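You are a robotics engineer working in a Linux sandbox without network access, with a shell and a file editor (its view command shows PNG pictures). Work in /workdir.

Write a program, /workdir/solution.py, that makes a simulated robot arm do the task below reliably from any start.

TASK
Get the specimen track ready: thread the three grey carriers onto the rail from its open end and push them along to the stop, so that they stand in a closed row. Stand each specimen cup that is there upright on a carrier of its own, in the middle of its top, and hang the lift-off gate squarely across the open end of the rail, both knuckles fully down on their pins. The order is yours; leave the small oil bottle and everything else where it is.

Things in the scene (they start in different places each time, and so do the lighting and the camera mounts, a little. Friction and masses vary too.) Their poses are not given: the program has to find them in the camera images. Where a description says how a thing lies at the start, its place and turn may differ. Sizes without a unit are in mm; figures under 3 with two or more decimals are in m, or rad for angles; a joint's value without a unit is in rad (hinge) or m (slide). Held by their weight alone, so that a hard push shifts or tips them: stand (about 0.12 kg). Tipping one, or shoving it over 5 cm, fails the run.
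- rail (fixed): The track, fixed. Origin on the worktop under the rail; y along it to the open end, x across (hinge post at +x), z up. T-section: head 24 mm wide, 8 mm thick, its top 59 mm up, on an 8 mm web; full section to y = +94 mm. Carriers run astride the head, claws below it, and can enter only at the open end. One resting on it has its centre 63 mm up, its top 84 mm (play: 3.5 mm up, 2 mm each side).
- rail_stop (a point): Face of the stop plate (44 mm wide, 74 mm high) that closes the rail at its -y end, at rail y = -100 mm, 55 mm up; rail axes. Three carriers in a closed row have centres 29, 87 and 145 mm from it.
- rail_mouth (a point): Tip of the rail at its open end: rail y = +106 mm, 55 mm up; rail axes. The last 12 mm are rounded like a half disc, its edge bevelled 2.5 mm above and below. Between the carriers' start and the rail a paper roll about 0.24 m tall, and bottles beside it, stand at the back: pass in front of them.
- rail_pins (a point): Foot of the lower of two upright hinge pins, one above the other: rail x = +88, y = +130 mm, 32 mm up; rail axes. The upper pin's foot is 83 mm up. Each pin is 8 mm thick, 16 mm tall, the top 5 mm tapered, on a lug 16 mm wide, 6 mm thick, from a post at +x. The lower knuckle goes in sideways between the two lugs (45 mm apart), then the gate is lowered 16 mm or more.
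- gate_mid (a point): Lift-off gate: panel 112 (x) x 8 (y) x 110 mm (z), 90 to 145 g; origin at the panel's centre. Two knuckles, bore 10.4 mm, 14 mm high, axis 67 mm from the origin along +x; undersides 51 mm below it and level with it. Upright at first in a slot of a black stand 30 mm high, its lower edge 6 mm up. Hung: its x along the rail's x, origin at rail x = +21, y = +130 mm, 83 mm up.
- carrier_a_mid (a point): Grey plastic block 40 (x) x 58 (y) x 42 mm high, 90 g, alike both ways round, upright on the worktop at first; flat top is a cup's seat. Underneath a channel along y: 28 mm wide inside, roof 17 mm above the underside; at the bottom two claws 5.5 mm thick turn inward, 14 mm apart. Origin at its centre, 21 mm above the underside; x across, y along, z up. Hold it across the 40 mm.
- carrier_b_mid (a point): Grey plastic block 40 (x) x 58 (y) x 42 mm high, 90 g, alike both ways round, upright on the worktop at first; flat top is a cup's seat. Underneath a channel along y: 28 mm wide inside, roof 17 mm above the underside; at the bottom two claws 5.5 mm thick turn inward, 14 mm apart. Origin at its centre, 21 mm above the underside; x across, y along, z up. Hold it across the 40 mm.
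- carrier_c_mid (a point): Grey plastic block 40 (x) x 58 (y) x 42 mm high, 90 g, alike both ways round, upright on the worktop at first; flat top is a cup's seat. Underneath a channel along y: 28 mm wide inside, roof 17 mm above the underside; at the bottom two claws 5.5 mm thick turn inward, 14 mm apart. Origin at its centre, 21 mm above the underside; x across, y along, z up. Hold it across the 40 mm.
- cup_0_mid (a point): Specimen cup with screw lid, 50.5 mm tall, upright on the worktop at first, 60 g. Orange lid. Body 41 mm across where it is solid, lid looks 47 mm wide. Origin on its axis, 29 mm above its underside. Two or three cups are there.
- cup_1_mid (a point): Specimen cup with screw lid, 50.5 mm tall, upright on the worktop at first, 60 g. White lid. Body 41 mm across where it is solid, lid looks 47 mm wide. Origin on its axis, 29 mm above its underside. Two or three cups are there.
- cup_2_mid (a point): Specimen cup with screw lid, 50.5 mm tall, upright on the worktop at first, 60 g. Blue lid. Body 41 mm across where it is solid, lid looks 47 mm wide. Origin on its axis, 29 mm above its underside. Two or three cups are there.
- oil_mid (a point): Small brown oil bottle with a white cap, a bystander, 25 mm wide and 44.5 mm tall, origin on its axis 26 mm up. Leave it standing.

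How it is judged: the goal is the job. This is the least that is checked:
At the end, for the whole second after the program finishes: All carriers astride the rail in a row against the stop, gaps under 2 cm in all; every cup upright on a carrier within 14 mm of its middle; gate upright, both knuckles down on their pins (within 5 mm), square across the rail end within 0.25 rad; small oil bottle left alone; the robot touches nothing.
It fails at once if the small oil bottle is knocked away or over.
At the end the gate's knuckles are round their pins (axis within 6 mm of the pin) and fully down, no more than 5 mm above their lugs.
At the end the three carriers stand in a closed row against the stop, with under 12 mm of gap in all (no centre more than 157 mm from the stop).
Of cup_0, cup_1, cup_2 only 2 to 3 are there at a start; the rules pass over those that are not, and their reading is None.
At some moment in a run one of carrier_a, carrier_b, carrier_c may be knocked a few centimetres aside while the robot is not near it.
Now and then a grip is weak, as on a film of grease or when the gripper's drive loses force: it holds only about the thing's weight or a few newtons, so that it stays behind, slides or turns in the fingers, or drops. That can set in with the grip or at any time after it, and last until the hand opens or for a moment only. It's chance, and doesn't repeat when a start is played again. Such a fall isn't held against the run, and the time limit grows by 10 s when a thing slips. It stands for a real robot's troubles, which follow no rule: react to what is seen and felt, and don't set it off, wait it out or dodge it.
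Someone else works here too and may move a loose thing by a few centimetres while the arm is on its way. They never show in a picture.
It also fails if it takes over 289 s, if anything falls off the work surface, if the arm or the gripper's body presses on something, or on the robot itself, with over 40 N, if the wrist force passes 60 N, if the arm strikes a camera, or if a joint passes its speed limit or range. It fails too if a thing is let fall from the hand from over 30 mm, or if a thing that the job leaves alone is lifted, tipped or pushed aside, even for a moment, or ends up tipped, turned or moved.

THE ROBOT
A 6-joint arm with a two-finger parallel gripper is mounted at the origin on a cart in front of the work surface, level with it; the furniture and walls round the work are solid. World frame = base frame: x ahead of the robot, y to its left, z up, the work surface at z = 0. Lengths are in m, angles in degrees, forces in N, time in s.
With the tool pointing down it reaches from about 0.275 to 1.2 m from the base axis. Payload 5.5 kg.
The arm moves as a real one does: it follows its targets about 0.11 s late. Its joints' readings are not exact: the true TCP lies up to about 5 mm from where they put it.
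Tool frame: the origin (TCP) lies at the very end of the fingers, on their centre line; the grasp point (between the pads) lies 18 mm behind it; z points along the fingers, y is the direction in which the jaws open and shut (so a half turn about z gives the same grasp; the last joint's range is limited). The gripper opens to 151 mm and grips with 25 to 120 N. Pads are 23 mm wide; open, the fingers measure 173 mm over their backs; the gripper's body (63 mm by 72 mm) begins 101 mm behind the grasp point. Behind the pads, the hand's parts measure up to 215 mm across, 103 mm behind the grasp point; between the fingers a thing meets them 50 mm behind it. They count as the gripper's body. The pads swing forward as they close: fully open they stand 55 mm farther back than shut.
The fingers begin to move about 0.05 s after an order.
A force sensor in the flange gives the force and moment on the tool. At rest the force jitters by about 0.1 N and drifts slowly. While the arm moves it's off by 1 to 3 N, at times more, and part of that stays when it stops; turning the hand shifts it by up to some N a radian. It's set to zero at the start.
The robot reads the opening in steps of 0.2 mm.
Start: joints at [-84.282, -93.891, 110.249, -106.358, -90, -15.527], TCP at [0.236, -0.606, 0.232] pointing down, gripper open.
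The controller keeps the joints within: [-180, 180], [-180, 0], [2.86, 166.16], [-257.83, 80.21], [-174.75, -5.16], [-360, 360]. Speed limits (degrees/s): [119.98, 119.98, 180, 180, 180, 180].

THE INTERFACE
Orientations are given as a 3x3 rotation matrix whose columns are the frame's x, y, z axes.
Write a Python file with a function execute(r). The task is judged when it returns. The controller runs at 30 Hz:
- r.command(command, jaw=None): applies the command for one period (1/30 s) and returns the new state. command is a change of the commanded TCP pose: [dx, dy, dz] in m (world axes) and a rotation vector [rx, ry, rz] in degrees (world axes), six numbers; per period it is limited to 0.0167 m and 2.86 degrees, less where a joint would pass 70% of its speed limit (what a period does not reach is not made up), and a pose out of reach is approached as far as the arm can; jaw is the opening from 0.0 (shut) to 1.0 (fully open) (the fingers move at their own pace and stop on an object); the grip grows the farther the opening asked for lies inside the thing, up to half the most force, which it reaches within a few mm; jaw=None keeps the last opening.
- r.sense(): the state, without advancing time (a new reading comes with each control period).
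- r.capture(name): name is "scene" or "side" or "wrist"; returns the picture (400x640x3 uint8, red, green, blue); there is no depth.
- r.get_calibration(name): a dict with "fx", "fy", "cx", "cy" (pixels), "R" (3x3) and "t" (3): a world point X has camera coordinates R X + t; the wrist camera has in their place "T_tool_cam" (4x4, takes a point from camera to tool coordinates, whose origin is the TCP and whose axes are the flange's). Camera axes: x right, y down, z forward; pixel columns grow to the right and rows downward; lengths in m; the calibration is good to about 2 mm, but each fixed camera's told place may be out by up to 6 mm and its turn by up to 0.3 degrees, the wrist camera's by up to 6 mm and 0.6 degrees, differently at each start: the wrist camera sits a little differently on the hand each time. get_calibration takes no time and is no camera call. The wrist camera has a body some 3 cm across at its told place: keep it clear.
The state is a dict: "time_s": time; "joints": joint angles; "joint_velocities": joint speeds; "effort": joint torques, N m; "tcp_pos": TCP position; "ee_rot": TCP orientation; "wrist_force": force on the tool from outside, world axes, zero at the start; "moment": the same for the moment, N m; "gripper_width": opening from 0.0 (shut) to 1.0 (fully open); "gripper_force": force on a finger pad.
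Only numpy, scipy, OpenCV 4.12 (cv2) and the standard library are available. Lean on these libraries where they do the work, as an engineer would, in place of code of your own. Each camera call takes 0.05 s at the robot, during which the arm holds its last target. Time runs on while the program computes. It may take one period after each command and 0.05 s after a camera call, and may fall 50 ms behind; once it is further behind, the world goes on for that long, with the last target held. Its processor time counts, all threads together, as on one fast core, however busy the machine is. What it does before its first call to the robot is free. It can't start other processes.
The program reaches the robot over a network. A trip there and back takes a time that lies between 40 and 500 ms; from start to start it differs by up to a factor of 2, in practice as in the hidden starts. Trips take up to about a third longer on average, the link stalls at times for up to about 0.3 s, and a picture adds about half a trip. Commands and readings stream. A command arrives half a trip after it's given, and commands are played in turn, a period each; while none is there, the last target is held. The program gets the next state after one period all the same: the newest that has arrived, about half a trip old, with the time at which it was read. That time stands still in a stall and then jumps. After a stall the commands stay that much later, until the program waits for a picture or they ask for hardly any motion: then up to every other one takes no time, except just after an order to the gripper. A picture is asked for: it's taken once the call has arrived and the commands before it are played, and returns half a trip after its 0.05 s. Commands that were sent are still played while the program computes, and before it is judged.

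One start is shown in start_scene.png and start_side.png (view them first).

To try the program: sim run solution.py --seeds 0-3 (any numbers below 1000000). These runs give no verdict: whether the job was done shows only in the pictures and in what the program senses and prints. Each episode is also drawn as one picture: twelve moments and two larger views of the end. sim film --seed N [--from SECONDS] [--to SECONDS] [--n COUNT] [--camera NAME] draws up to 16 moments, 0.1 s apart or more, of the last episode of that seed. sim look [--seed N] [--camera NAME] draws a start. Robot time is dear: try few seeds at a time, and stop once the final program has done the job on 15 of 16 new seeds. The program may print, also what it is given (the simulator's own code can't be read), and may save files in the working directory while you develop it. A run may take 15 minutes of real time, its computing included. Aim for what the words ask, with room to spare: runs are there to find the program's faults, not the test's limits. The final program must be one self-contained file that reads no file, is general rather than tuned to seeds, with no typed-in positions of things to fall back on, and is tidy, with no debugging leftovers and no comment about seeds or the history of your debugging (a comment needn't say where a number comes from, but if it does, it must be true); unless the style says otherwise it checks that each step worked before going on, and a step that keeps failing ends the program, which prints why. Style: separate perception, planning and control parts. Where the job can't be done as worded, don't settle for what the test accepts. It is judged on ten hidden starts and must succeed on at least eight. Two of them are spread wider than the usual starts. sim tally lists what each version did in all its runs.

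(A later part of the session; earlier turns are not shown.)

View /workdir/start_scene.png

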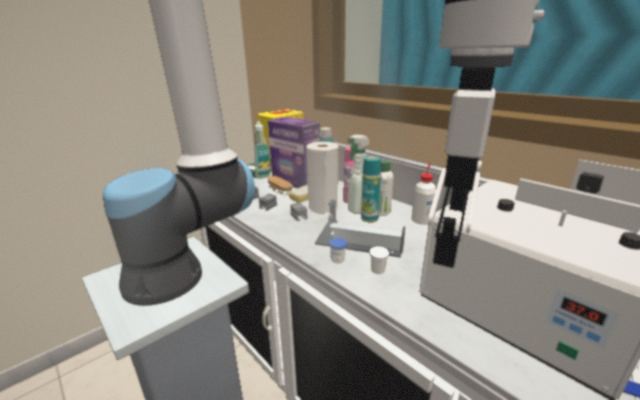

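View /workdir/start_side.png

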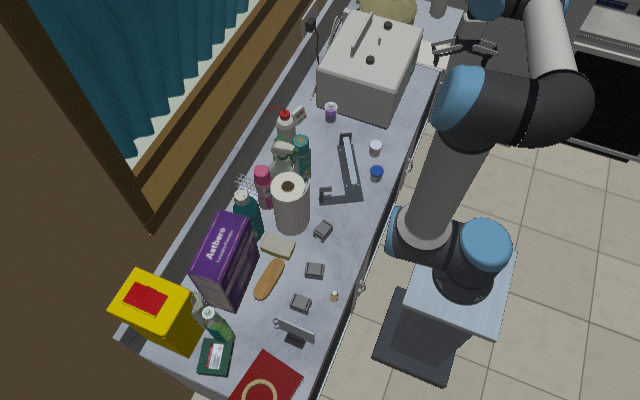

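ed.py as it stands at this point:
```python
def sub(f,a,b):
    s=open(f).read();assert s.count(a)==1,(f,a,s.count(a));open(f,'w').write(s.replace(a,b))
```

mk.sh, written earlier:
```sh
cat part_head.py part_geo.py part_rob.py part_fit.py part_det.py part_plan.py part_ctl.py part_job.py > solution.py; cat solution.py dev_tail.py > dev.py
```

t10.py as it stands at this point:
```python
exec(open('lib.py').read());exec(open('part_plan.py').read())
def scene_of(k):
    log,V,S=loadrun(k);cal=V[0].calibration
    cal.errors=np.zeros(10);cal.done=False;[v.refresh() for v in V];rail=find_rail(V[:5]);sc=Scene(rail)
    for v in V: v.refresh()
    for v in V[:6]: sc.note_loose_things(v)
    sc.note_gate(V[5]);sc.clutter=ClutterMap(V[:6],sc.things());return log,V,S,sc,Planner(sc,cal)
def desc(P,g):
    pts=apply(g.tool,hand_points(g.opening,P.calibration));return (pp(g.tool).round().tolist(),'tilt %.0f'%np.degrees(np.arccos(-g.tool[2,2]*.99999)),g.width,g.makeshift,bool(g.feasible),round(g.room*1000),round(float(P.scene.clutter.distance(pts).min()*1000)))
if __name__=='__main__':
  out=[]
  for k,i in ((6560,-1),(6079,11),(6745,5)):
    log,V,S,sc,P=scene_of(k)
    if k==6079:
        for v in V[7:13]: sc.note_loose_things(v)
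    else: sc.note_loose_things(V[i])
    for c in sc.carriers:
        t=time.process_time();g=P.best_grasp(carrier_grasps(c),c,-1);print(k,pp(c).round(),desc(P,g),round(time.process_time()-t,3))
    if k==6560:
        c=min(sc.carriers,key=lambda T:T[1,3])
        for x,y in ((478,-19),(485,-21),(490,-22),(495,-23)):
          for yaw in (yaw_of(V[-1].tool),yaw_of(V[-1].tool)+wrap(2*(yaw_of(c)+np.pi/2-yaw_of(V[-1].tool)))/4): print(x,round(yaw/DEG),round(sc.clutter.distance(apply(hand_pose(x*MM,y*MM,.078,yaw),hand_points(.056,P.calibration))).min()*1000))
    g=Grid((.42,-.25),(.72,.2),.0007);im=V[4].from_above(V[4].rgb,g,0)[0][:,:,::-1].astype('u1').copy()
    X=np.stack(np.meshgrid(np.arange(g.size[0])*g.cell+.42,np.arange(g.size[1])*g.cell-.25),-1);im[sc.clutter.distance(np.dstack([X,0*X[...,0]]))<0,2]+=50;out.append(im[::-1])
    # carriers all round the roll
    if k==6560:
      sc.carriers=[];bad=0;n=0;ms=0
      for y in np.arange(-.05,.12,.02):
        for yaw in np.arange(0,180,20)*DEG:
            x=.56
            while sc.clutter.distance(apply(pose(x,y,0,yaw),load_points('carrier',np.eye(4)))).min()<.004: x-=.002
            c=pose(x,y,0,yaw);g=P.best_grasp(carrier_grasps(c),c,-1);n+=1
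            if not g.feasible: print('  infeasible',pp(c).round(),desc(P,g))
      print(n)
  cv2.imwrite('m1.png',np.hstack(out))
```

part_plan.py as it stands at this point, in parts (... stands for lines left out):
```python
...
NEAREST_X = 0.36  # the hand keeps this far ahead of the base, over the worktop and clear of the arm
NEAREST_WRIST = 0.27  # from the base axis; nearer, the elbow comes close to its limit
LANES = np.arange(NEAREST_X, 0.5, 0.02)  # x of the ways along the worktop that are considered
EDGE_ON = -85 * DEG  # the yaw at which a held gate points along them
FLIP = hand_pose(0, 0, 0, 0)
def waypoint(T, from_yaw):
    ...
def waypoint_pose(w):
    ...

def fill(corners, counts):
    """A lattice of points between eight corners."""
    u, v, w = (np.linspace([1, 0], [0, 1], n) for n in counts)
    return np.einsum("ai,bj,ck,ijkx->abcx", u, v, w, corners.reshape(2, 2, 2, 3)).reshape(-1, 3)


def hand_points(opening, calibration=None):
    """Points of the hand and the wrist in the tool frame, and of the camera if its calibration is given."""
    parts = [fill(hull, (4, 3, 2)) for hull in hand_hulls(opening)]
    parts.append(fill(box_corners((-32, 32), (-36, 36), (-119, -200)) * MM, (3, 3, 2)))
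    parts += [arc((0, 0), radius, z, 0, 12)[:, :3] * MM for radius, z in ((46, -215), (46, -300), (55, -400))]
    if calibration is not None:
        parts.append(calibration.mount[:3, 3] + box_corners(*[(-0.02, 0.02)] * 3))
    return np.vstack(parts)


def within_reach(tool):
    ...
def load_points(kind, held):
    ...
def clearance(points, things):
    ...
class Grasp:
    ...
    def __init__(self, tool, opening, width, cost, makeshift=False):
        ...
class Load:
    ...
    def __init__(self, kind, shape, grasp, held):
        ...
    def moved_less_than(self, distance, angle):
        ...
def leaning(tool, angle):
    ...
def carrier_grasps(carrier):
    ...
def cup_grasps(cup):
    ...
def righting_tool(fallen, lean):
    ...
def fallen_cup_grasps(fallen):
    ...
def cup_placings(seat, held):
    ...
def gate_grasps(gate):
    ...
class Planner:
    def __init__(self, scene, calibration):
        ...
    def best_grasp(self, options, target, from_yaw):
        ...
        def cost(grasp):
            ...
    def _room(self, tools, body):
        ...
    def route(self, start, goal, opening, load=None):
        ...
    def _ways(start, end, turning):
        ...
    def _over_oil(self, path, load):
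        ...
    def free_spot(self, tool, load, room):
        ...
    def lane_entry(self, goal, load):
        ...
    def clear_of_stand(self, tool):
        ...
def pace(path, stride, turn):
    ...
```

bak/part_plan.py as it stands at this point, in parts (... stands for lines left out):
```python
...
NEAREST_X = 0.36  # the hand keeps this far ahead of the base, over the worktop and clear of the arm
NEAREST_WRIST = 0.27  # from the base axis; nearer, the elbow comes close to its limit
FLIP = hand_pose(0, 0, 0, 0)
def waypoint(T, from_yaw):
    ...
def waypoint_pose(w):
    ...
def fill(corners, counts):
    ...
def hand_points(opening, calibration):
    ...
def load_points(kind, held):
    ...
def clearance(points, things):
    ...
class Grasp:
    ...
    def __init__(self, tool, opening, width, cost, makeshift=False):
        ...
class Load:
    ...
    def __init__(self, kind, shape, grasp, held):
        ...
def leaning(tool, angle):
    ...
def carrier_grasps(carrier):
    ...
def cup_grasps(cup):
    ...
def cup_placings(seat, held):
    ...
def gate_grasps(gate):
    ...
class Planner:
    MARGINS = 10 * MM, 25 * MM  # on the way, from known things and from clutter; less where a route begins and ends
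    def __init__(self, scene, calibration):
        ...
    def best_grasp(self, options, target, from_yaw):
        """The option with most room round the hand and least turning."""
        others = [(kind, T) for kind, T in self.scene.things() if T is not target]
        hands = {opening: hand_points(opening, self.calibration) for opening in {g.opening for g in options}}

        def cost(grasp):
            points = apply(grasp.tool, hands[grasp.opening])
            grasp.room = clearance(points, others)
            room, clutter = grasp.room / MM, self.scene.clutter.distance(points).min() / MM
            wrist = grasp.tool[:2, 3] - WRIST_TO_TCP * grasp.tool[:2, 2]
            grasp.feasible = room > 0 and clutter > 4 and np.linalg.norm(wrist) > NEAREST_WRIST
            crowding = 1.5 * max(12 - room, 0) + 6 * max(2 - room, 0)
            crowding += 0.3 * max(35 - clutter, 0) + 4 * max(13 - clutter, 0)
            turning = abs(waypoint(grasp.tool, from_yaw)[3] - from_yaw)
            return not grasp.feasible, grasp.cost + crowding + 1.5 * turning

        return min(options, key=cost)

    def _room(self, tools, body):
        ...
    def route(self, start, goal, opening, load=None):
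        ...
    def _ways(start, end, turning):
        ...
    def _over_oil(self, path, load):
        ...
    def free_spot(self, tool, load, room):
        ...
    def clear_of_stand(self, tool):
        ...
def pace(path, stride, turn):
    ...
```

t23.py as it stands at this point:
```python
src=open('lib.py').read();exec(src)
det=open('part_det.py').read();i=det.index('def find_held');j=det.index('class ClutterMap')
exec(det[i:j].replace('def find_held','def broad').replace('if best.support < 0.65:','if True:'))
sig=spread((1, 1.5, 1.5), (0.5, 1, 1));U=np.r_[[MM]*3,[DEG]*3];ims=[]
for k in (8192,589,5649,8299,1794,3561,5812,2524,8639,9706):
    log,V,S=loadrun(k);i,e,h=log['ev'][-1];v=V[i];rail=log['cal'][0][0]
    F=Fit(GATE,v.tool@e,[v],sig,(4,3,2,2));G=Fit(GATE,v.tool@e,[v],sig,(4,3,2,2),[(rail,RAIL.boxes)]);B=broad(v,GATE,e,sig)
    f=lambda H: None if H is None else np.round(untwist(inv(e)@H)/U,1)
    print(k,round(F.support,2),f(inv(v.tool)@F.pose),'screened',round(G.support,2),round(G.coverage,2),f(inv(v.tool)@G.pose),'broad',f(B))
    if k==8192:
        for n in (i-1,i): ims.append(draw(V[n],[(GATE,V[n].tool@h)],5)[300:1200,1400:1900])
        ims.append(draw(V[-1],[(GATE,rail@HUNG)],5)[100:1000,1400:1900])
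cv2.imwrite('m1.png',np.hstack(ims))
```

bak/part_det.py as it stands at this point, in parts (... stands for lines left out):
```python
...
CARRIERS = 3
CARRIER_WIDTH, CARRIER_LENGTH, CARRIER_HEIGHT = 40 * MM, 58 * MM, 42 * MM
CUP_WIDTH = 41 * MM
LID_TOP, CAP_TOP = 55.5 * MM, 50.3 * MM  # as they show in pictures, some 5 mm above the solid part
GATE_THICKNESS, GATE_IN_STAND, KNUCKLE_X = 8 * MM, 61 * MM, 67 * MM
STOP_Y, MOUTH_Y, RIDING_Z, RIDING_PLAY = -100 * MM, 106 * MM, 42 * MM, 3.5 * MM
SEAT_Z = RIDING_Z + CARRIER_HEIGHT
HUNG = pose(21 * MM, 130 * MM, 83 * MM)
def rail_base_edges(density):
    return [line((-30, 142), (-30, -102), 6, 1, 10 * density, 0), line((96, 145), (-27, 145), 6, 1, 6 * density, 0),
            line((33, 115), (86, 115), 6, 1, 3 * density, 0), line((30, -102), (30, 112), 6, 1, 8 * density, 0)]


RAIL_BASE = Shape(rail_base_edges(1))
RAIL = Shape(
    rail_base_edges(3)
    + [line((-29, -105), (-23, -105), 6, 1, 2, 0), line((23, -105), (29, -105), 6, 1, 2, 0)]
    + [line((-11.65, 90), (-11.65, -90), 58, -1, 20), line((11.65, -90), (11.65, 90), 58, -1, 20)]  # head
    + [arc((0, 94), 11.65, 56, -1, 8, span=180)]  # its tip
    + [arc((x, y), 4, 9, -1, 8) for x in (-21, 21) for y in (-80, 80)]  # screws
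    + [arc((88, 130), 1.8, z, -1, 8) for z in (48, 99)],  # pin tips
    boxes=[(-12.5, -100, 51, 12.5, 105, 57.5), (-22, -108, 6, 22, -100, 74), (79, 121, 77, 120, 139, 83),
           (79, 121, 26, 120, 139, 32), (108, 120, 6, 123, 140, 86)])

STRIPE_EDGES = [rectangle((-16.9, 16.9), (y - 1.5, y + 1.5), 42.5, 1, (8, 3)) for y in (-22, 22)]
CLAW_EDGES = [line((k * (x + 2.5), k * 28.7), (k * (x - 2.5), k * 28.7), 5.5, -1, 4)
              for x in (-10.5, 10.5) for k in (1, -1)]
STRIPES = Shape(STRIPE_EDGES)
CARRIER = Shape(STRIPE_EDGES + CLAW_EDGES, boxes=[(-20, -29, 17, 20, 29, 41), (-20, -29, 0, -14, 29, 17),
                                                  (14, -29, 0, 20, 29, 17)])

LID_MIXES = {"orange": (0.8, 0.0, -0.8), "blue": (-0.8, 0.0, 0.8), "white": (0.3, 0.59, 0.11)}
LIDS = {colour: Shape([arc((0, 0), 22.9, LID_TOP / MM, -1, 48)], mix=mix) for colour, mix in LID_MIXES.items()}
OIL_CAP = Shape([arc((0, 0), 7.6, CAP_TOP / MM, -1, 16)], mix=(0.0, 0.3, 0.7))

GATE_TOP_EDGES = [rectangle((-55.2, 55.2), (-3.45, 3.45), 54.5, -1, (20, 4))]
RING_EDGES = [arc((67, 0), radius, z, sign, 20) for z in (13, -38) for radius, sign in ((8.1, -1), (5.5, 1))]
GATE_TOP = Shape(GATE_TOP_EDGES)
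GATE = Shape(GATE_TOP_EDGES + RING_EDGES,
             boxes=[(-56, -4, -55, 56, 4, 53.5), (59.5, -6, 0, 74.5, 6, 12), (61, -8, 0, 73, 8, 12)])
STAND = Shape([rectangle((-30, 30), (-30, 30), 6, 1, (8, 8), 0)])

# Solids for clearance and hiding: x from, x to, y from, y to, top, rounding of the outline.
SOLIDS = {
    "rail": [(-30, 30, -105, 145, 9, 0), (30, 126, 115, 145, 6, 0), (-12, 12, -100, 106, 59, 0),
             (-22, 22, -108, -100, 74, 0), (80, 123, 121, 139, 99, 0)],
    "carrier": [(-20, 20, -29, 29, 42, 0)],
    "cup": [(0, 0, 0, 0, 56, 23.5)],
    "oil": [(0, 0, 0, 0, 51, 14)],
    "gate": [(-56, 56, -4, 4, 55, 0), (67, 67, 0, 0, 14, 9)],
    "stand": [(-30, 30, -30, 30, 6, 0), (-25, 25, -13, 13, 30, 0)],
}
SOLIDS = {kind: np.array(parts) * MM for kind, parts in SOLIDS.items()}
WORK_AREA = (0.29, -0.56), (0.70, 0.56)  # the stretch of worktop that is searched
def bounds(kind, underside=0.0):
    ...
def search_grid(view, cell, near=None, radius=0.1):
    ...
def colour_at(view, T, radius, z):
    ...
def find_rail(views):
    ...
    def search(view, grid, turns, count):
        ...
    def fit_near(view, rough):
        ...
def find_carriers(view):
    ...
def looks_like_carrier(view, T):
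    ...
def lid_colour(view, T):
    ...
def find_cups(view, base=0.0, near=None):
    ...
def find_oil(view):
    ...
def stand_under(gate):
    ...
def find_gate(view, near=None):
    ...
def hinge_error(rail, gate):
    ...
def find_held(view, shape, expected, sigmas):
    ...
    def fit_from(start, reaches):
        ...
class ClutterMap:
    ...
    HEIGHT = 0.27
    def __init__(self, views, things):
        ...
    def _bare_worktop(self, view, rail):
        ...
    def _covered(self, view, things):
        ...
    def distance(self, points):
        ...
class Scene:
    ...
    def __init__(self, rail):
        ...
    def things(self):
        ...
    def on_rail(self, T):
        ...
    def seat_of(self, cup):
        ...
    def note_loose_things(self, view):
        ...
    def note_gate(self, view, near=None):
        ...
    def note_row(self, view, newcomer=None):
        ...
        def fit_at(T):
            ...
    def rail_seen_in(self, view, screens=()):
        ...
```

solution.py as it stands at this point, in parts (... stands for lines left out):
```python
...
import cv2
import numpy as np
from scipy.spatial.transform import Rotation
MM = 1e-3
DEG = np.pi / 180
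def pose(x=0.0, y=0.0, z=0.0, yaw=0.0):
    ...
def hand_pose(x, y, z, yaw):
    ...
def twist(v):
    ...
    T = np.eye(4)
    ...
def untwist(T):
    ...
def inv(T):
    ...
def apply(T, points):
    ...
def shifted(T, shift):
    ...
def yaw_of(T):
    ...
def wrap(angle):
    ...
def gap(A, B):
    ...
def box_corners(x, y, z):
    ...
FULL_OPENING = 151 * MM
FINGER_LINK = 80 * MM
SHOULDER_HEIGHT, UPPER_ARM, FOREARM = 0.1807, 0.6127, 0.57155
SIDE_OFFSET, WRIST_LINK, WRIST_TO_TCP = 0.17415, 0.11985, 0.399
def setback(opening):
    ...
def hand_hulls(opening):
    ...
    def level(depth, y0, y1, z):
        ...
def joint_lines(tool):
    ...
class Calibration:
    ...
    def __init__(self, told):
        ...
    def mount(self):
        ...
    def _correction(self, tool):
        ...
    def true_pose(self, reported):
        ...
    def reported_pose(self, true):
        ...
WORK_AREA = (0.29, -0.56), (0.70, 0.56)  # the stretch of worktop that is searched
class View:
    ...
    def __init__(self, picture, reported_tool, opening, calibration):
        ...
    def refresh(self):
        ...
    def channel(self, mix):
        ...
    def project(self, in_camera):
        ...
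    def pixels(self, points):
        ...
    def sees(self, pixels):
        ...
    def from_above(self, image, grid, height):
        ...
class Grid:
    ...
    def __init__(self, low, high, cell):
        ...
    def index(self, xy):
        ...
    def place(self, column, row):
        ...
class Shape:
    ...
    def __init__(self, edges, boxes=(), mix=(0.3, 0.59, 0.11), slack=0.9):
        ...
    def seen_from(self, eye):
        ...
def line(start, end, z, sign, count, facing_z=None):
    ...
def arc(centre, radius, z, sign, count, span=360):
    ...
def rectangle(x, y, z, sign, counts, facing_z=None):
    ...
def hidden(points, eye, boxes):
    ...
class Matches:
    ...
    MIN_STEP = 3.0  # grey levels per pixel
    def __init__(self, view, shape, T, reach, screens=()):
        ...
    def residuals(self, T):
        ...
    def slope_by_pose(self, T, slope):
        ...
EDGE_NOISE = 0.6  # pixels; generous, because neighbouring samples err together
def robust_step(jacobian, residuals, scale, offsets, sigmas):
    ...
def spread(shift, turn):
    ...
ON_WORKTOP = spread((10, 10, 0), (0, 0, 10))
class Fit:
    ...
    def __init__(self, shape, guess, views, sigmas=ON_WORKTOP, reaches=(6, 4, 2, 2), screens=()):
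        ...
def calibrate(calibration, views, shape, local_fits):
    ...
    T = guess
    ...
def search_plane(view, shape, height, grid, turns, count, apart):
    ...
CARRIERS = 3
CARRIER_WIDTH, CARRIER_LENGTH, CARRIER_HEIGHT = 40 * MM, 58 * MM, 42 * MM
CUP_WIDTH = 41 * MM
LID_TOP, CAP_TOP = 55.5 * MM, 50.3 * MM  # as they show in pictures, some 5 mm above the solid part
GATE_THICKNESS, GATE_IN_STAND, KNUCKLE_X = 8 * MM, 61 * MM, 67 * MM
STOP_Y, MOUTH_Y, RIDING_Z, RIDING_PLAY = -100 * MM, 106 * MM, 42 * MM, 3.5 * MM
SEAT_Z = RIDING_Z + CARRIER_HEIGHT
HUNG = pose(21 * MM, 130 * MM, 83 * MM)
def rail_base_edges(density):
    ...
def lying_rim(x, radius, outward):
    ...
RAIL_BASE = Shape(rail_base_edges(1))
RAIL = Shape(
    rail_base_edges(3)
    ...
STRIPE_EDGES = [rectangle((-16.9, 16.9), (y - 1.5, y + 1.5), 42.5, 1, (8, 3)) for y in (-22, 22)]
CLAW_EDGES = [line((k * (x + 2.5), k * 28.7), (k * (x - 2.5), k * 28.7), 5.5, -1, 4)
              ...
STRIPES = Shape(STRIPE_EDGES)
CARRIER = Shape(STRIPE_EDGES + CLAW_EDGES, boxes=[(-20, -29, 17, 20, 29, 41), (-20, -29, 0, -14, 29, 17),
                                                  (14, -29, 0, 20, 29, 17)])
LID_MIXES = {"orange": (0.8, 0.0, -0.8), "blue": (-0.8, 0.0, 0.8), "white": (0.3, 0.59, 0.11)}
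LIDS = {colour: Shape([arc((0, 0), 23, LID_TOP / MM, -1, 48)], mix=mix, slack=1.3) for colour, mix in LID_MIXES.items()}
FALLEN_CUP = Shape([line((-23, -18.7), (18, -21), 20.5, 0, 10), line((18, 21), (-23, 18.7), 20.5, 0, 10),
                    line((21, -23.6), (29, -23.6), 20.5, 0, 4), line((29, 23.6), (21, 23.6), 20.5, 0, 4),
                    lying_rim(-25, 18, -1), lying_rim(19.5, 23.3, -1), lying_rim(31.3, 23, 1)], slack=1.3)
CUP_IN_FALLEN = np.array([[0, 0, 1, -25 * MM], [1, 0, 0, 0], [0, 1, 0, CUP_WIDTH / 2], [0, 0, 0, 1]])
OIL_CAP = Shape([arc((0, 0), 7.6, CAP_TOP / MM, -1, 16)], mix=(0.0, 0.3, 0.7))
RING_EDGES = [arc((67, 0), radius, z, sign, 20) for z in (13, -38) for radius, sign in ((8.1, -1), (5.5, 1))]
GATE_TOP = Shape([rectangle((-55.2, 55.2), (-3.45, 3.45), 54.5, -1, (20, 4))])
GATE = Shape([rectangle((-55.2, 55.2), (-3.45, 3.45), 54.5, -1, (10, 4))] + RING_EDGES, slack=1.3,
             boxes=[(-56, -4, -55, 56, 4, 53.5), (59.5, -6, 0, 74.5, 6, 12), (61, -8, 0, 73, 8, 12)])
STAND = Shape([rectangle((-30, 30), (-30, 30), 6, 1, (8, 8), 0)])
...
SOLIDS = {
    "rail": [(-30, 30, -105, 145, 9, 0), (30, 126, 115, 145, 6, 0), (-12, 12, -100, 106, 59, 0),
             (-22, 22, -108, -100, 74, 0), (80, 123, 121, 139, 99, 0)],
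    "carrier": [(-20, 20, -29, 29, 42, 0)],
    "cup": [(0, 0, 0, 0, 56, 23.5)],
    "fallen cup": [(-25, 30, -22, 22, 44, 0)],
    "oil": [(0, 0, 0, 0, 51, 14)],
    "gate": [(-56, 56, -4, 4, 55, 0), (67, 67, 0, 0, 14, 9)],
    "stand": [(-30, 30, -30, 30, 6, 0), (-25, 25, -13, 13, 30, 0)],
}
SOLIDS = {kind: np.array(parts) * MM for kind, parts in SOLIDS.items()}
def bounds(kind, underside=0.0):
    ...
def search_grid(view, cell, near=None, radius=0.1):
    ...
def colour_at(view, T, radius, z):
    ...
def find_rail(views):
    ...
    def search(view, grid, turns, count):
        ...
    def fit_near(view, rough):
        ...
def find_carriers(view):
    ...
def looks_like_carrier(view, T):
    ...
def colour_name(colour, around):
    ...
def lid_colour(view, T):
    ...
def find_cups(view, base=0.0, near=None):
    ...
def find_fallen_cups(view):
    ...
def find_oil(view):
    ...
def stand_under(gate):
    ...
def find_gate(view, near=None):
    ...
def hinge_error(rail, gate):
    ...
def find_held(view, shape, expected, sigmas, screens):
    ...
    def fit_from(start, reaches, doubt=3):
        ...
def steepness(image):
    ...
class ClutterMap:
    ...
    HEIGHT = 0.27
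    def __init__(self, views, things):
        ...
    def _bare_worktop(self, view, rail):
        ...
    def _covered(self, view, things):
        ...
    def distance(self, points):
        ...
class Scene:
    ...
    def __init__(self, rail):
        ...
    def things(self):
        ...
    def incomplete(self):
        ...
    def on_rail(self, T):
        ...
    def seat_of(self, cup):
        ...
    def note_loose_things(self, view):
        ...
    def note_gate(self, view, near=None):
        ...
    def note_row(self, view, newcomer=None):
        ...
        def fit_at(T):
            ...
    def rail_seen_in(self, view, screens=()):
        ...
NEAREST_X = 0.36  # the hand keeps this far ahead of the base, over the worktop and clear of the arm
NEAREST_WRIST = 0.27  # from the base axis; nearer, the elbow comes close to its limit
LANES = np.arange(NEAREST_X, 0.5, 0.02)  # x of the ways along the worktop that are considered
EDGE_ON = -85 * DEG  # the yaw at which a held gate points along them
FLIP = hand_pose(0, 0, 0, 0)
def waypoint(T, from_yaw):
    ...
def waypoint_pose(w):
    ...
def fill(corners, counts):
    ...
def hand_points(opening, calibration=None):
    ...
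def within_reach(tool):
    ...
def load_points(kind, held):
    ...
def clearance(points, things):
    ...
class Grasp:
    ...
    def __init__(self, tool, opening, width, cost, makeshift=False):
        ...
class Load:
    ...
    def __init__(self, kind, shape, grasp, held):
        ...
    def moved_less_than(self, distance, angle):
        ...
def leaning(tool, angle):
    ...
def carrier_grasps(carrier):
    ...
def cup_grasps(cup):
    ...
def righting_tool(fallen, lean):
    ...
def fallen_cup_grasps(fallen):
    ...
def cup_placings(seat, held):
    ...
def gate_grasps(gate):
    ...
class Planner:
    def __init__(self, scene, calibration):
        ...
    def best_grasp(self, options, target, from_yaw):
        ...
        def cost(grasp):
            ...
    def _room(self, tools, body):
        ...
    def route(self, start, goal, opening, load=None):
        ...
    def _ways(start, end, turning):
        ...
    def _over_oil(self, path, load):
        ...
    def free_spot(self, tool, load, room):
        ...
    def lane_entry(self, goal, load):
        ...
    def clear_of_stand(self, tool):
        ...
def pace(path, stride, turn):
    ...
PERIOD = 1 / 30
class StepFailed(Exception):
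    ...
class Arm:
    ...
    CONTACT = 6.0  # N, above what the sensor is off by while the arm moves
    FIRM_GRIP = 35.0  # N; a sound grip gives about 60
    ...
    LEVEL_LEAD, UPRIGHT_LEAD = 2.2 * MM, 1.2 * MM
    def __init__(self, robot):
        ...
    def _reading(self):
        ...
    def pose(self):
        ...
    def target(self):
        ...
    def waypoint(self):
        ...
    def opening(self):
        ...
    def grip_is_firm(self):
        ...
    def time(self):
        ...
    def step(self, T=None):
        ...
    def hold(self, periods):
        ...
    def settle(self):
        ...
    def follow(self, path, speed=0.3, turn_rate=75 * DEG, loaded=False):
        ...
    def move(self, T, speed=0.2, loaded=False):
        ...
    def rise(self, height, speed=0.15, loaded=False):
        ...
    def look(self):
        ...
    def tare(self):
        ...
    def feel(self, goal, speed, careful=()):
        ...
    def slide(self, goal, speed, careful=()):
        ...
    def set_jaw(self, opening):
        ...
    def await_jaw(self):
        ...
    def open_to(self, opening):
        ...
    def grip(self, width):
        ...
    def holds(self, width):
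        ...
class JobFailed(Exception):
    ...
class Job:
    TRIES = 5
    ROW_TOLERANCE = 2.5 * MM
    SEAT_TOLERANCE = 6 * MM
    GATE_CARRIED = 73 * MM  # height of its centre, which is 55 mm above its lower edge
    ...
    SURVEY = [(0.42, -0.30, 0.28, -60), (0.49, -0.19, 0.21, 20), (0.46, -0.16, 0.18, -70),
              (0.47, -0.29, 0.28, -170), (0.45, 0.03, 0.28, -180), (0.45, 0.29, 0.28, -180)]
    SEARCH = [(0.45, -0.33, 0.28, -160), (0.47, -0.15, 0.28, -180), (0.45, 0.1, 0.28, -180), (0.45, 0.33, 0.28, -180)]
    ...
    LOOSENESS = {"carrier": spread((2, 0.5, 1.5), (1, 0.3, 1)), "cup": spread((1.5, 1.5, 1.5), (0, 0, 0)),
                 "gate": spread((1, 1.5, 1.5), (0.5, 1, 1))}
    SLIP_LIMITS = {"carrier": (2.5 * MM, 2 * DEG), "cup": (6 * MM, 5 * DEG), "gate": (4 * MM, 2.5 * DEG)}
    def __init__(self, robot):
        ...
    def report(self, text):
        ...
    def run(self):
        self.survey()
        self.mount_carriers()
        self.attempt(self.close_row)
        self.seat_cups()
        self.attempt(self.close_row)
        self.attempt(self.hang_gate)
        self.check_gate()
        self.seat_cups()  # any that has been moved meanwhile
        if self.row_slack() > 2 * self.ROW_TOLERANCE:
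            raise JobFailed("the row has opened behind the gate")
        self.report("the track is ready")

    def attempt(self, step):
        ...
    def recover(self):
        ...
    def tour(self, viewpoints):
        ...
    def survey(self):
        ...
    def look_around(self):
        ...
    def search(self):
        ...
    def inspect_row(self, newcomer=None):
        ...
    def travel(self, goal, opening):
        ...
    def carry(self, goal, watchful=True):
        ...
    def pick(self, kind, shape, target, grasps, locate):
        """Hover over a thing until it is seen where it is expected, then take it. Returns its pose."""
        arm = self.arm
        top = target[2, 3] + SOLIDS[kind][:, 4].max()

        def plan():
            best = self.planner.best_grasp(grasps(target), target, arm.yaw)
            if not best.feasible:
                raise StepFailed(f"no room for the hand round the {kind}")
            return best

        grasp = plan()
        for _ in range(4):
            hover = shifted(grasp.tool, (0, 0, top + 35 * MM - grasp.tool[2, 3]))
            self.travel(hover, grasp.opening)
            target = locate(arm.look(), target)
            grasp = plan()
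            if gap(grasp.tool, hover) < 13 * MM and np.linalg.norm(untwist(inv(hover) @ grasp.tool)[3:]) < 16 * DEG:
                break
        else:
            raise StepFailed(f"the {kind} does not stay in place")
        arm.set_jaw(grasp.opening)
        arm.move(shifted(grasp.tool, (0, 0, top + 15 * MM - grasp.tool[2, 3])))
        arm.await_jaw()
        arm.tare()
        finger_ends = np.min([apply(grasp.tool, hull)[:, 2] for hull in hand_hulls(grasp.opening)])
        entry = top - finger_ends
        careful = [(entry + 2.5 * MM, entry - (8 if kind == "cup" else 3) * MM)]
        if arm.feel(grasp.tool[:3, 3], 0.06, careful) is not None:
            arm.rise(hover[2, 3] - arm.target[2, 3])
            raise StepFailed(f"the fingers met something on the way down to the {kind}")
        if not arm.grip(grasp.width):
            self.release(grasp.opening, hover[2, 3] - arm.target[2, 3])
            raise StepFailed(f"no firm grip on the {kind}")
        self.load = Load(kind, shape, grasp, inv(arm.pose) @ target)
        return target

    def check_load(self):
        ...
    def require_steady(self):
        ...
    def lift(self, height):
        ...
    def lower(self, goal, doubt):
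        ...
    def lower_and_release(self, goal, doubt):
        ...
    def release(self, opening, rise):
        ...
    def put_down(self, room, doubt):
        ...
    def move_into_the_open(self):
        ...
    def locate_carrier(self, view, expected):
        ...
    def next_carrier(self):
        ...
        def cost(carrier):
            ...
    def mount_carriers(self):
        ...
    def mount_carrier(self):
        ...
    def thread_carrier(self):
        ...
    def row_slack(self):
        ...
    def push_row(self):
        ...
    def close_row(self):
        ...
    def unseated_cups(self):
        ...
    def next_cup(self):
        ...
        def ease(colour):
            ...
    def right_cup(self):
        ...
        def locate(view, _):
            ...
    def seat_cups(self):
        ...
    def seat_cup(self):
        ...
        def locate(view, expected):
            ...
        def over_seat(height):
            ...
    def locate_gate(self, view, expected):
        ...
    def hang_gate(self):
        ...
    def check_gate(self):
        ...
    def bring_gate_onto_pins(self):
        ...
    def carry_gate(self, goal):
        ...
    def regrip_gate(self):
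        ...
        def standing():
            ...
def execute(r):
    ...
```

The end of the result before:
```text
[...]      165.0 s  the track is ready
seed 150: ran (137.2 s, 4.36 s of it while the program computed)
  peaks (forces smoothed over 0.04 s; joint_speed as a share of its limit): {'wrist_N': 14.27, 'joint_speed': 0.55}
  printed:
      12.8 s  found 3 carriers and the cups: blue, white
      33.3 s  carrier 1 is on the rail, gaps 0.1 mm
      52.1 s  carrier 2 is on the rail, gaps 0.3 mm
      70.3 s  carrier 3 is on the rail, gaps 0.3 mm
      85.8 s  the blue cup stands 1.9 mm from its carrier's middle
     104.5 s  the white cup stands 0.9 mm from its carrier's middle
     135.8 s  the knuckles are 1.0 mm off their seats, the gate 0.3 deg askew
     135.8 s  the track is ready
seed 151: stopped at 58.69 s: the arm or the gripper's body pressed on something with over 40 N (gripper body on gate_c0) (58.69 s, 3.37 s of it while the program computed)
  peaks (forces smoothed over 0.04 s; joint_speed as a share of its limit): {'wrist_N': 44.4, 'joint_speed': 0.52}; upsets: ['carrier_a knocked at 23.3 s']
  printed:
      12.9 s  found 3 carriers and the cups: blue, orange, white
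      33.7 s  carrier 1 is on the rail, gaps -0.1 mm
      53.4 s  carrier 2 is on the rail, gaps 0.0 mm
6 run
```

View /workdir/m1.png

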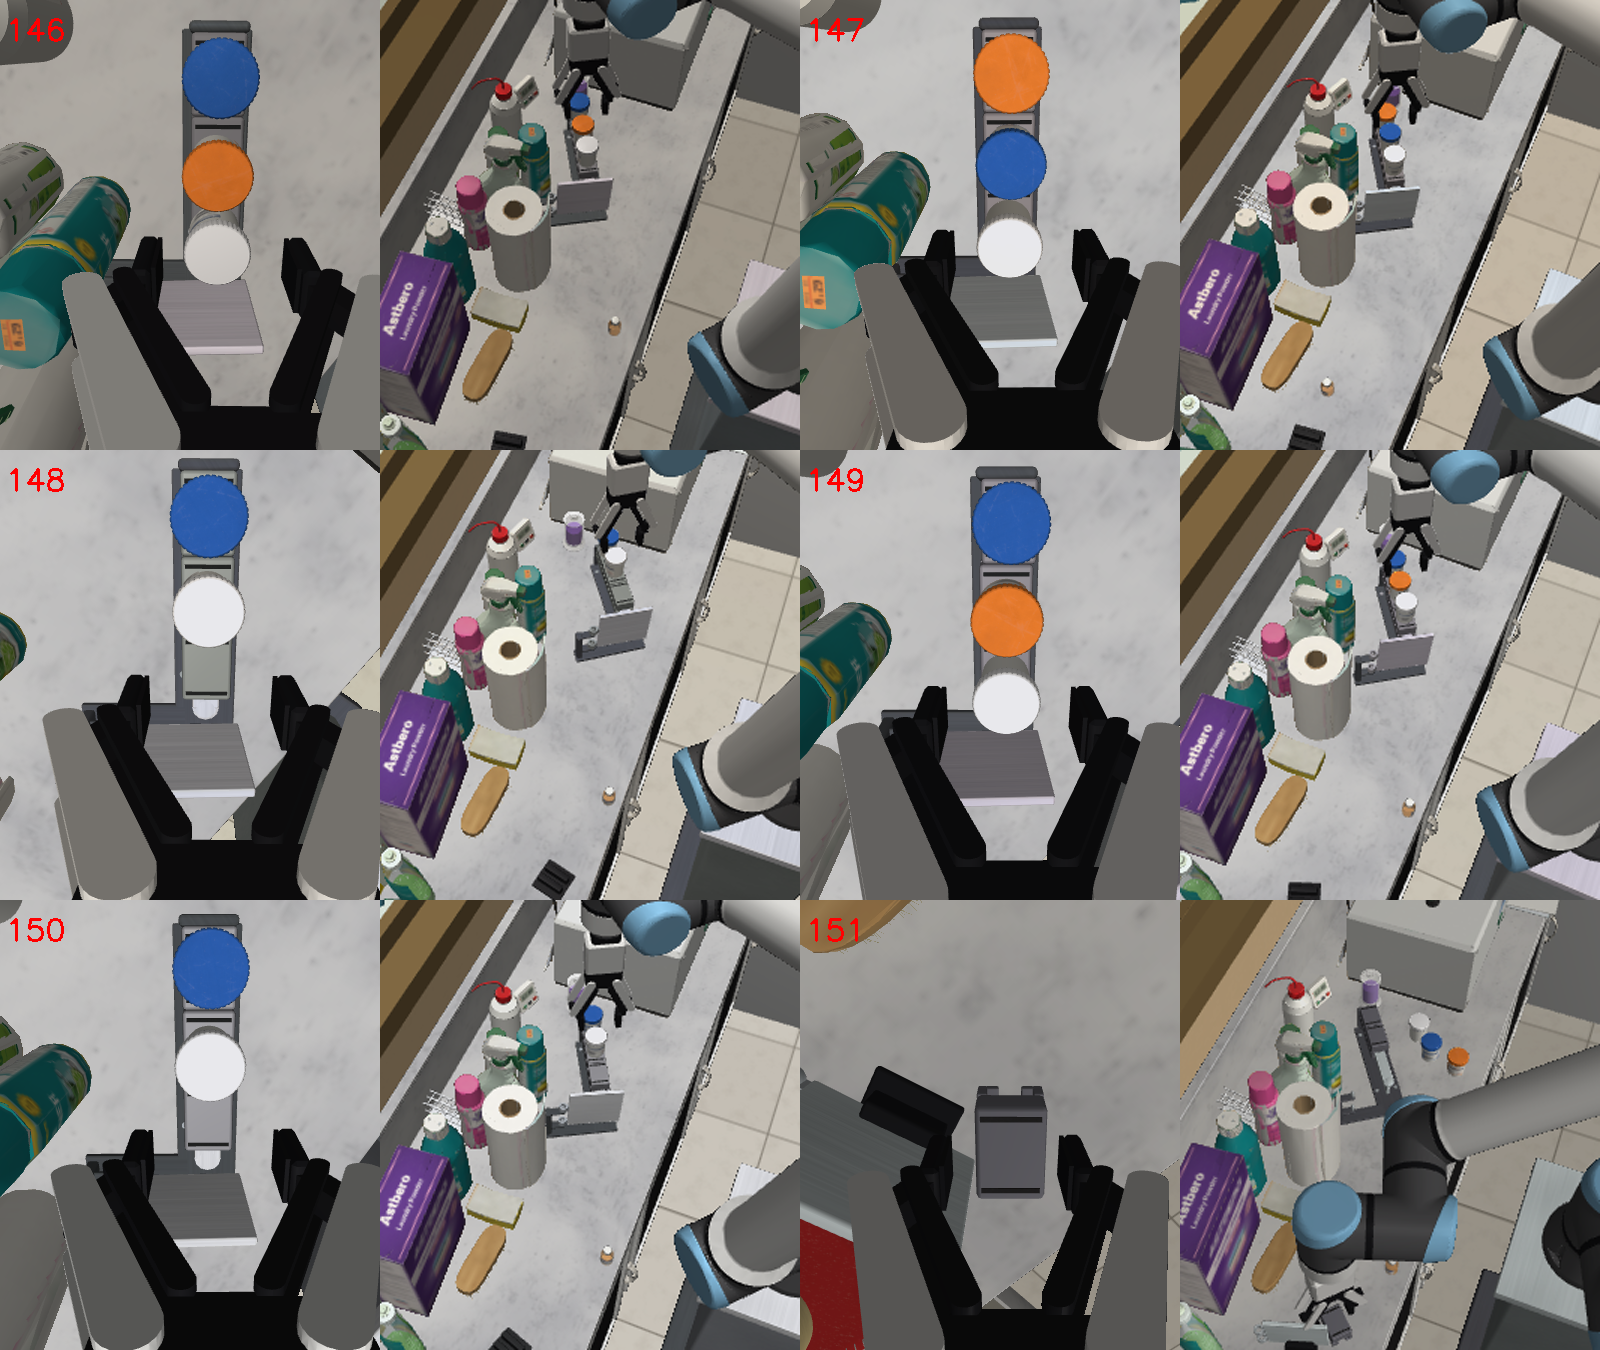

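```bash
cd /workdir && sim film --seed 151 --from 55 --to 58.7 --n 8 --camera wrist; sed 's/^        self.mount_carriers()$/        self.attempt(self.mount_carrier);self.attempt(self.mount_carrier);Arm.tare=None;self.mount_carrier()/; s/^        arm.move(shifted(grasp.tool, (0, 0, top + 15 \* MM - grasp.tool\[2, 3\])))/        print("grasp",grasp.tool[:3,3],yaw_of(grasp.tool),grasp.opening,grasp.room,grasp.makeshift,self.scene.gate[:2,3])\n        if Arm.tare is None: raise JobFailed("stop")\n&/' dev.py > dev2.py; grep -c 'raise JobFailed("stop")' dev2.py
```

```text
picture: /workdir/pics/part_6_151.png
1
```

View /workdir/pics/part_6_151.png

```bash
cd /workdir && sim run dev2.py --seeds 151 2>&1 | cut -c1-200 | grep -v "route\|rail \["
```

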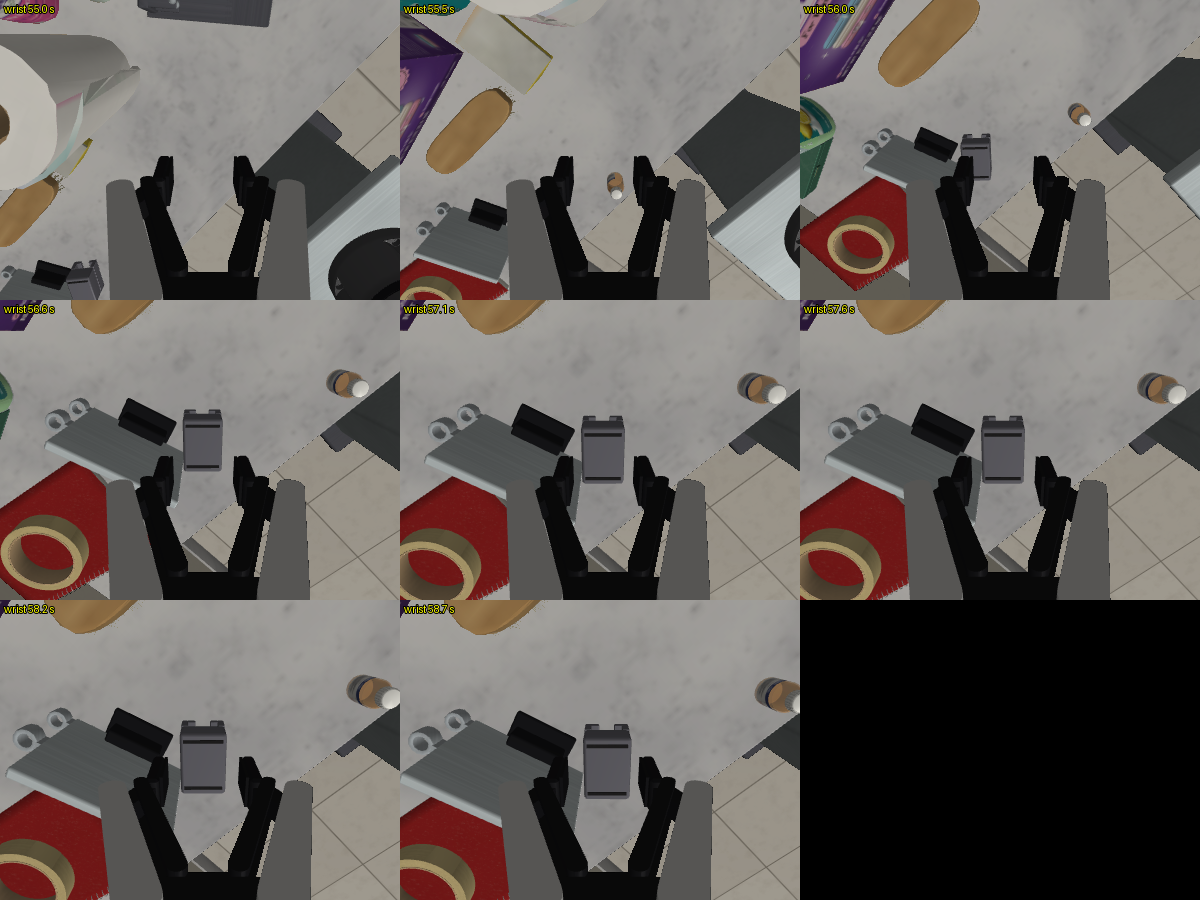

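```text
seed 151: ran (58.85 s, 3.31 s of it while the program computed)
  peaks (forces smoothed over 0.04 s; joint_speed as a share of its limit): {'wrist_N': 12.21, 'joint_speed': 0.52}; upsets: ['carrier_a knocked at 23.3 s']
  printed:
    log 5107 [array([-0.14, -0.78,  0.52]), array([0.21, 0.71, 1.39])]
      12.9 s  found 3 carriers and the cups: blue, orange, white
    grasp [0.45402312 0.08262275 0.016     ] -2.4597617183293687 0.056 0.07046181952858523 False [0.45557466 0.38140694]
         held v7 [ 0.7 -0.1  0.6 -0.4  0.  -0.1] 0.96 0.8 in tool [ 0.5 -0.2 15.9]
         held v8 [ 0.6  0.5  0.2  0.2  0.  -0. ] 1.0 0.8 in tool [-0.1 -0.1 16.3]
         touch 25.4-31.1 [-4.6  6.   1.3] left 2.6
      33.6 s  carrier 1 is on the rail, gaps -0.0 mm
    grasp [0.38529666 0.26376807 0.016     ] -1.7296704867577475 0.056 0.023396285875712856 False [0.45557466 0.38140694]
         held v11 [ 0.8 -0.   0.4 -0.2  0.  -0.1] 1.0 0.82 in tool [ 0.3 -0.2 16.1]
         held v12 [ 0.7  0.4  0.1  0.2  0.  -0.1] 1.0 0.8 in tool [-0.2 -0.2 16.4]
         touch 46.3-51.2 [-3.5  5.1  1.5] left 2.7
      53.5 s  carrier 2 is on the rail, gaps -0.0 mm
    grasp [0.41134899 0.32964715 0.016     ] -0.7623150854734272 0.056 0.0015124508237132385 False [0.45774092 0.38305641]
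    Stopped: stop
seed 151 drawn, picture: /workdir/pics/film_105_151.png
1 run
```

```bash
cd /workdir && python3 - <<'E'
from ed import sub
P='part_plan.py'
sub(P,'''def hand_points(opening, calibration=None):
    """Points of the hand and the wrist in the tool frame, and of the camera if its calibration is given."""
    parts = [fill(hull, (4, 3, 2)) for hull in hand_hulls(opening)]
    parts.append(fill(box_corners((-32, 32), (-36, 36), (-119, -200)) * MM, (3, 3, 2)))
''','''def hand_points(opening, calibration=None, fine=False):
    """Points of the hand and the wrist in the tool frame, and of the camera if its calibration is given.

    Fine points lie so close together that nothing as thin as the gate can pass between them.
    """
    parts = [fill(hull, (6, 6, 4) if fine else (4, 3, 2)) for hull in hand_hulls(opening)]
    parts.append(fill(box_corners((-32, 32), (-36, 36), (-119, -200)) * MM, (9, 10, 2) if fine else (3, 3, 2)))
''')
sub(P,'''        hands = {opening: hand_points(opening, self.calibration) for opening in {g.opening for g in options}}
''','''        openings = {grasp.opening for grasp in options}
        hands = {opening: hand_points(opening, self.calibration, fine=True) for opening in openings}
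''')
sub('part_det.py','"gate": [(-56, 56, -4, 4, 55, 0),','"gate": [(-56, 56, -4, 4, 55, 2),')
E
sh mk.sh; cat > t32.py <<'E'
exec(open('t10.py').read().split("if __name__")[0])
log,V,S,sc,P=scene_of(5107);sc.carriers=[];sc.note_loose_things(V[-1]);sc.note_gate(V[-1],sc.gate[:2,3])
def dense(g):
    pts=np.vstack([fill(h,(16,16,16)) for h in hand_hulls(g.opening)]+[fill(box_corners((-32,32),(-36,36),(-119,-200))*MM,(30,30,8))])
    return clearance(apply(g.tool,pts),[('gate',sc.gate),('stand',sc.stand)])*1000
c=sc.carriers[0];t=time.process_time();g=P.best_grasp(carrier_grasps(c),c,-1);print(time.process_time()-t,pp(c),desc(P,g),dense(g))
t=time.process_time();c=sc.cups['blue'];g=P.best_grasp(cup_grasps(c),c,-1);print(time.process_time()-t)
sc.carriers=[];res=[]
for a in np.arange(180,361,20)*DEG:
  for yaw in np.arange(0,180,20)*DEG:
    for extra in (.002,.015):
        r=.03
        place=lambda r: sc.stand@pose(r*np.cos(a),r*np.sin(a),0,yaw)
        while clearance(apply(place(r),fill(box_corners((-.02,.02),(-.029,.029),(0,.042)),(9,12,2))),[('gate',sc.gate),('stand',sc.stand)])<extra: r+=.002
        c=place(r)
        if sc.clutter.distance(apply(c,load_points('carrier',np.eye(4)))).min()<.003: continue
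        g=P.best_grasp(carrier_grasps(c),c,-1);res.append((g.feasible,g.makeshift,dense(g),g.room*1000))
        if not g.feasible: print('infeasible',round(a/DEG),round(yaw/DEG),extra,desc(P,g))
res=np.array(res);ok=res[:,0]>0;print(len(res),ok.sum(),res[ok,1].sum(),'dense room',np.sort(res[ok,2])[:12])
E
python3 t32.py
```

```text
0.08803996400000003 [407.01 333.79  -0.    46.33] ([404.0, 330.0, 18.0, -134.0], 'tilt 14', 0.058, True, True, 17, 81) 17.078730405769843
0.06730372600000001
infeasible 280 80 0.002 ([484.0, 331.0, 16.0, -173.0], 'tilt 0', 0.04, False, False, -6, 18)
infeasible 280 140 0.002 ([488.0, 316.0, 21.0, -113.0], 'tilt 37', 0.04, True, False, 21, 3)
infeasible 280 160 0.002 ([489.0, 334.0, 16.0, -93.0], 'tilt 0', 0.04, False, False, 13, -4)
infeasible 300 0 0.002 ([511.0, 334.0, 16.0, 107.0], 'tilt 0', 0.04, False, False, 21, -12)
infeasible 300 60 0.002 ([502.0, 335.0, 18.0, 167.0], 'tilt 14', 0.04, True, False, -6, 35)
infeasible 300 80 0.002 ([494.0, 337.0, 16.0, -173.0], 'tilt 0', 0.04, False, False, -6, 9)
infeasible 300 100 0.002 ([503.0, 341.0, 18.0, 117.0], 'tilt 0', 0.058, True, False, 19, -4)
infeasible 300 140 0.002 ([512.0, 334.0, 18.0, 157.0], 'tilt 14', 0.058, True, False, -6, 30)
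infeasible 300 140 0.015 ([530.0, 322.0, 18.0, 157.0], 'tilt 14', 0.058, True, False, -1, 15)
infeasible 300 160 0.002 ([510.0, 330.0, 18.0, 177.0], 'tilt 14', 0.058, True, False, -6, 21)
infeasible 320 0 0.002 ([522.0, 351.0, 16.0, 107.0], 'tilt 0', 0.04, False, False, 15, -7)
infeasible 320 80 0.002 ([520.0, 353.0, 19.0, 7.0], 'tilt 26', 0.04, True, False, -6, 13)
infeasible 320 100 0.002 ([528.0, 354.0, 18.0, 117.0], 'tilt 0', 0.058, True, False, 19, -15)
infeasible 320 100 0.015 ([545.0, 342.0, 19.0, -63.0], 'tilt 26', 0.058, True, False, 0, -6)
infeasible 320 120 0.002 ([520.0, 357.0, 18.0, 137.0], 'tilt 0', 0.058, True, False, 4, 3)
infeasible 320 120 0.015 ([529.0, 356.0, 18.0, 137.0], 'tilt 0', 0.058, True, False, 13, -9)
infeasible 320 140 0.002 ([531.0, 352.0, 18.0, 157.0], 'tilt 14', 0.058, True, False, -5, 17)
infeasible 320 160 0.002 ([514.0, 358.0, 18.0, 177.0], 'tilt 14', 0.058, True, False, -8, 22)
infeasible 340 0 0.002 ([560.0, 384.0, 16.0, 107.0], 'tilt 0', 0.04, False, False, 3, -10)
infeasible 340 0 0.015 ([570.0, 389.0, 16.0, 107.0], 'tilt 0', 0.04, False, False, 1, -11)
infeasible 340 20 0.002 ([556.0, 378.0, 16.0, 127.0], 'tilt 0', 0.04, False, False, 18, -6)
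infeasible 340 20 0.015 ([572.0, 382.0, 16.0, 127.0], 'tilt 0', 0.04, False, False, 19, -13)
infeasible 340 40 0.002 ([554.0, 378.0, 16.0, 147.0], 'tilt 0', 0.04, False, False, 19, -6)
infeasible 340 40 0.015 ([564.0, 381.0, 16.0, 147.0], 'tilt 0', 0.04, False, False, 19, -8)
infeasible 340 60 0.015 ([561.0, 380.0, 18.0, 167.0], 'tilt 14', 0.04, True, False, 10, -9)
infeasible 340 80 0.002 ([567.0, 379.0, 16.0, -173.0], 'tilt 0', 0.04, False, False, 15, -19)
infeasible 340 80 0.015 ([576.0, 377.0, 16.0, -173.0], 'tilt 0', 0.04, False, False, 23, -21)
infeasible 340 100 0.002 ([547.0, 372.0, 18.0, 117.0], 'tilt 0', 0.058, True, False, 16, -13)
infeasible 340 100 0.015 ([570.0, 378.0, 18.0, 117.0], 'tilt 0', 0.058, True, False, 18, -12)
infeasible 340 120 0.002 ([549.0, 373.0, 18.0, 137.0], 'tilt 0', 0.058, True, False, 21, -13)
infeasible 340 120 0.015 ([565.0, 373.0, 18.0, 137.0], 'tilt 0', 0.058, True, False, 21, -13)
infeasible 340 140 0.015 ([555.0, 380.0, 18.0, 157.0], 'tilt 14', 0.058, True, False, 10, 3)
infeasible 340 160 0.002 ([551.0, 366.0, 16.0, 87.0], 'tilt 0', 0.04, False, False, 0, -12)
infeasible 340 160 0.015 ([565.0, 366.0, 16.0, 87.0], 'tilt 0', 0.04, False, False, 5, -20)
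infeasible 360 20 0.002 ([553.0, 413.0, 18.0, -143.0], 'tilt 0', 0.058, True, False, 19, 3)
infeasible 360 20 0.015 ([563.0, 414.0, 18.0, -143.0], 'tilt 14', 0.058, True, False, 4, 3)
infeasible 360 40 0.002 ([561.0, 415.0, 18.0, -123.0], 'tilt 0', 0.058, True, False, 9, -9)
infeasible 360 40 0.015 ([576.0, 420.0, 18.0, -123.0], 'tilt 0', 0.058, True, False, 17, -19)
infeasible 360 60 0.002 ([555.0, 419.0, 16.0, 167.0], 'tilt 0', 0.04, False, False, 3, -13)
infeasible 360 60 0.015 ([566.0, 423.0, 16.0, 167.0], 'tilt 0', 0.04, False, False, 12, -26)
infeasible 360 120 0.002 ([562.0, 412.0, 16.0, -133.0], 'tilt 0', 0.04, False, False, 9, -8)
infeasible 360 140 0.002 ([563.0, 420.0, 16.0, -113.0], 'tilt 0', 0.04, False, False, 5, -13)
infeasible 360 160 0.002 ([545.0, 413.0, 18.0, 177.0], 'tilt 0', 0.058, True, False, 11, 3)
159 116 38.0 dense room [0.35 0.59 0.92 1.55 1.55 1.71 1.9  2.57 2.63 3.78 3.79 4.9 ]
```

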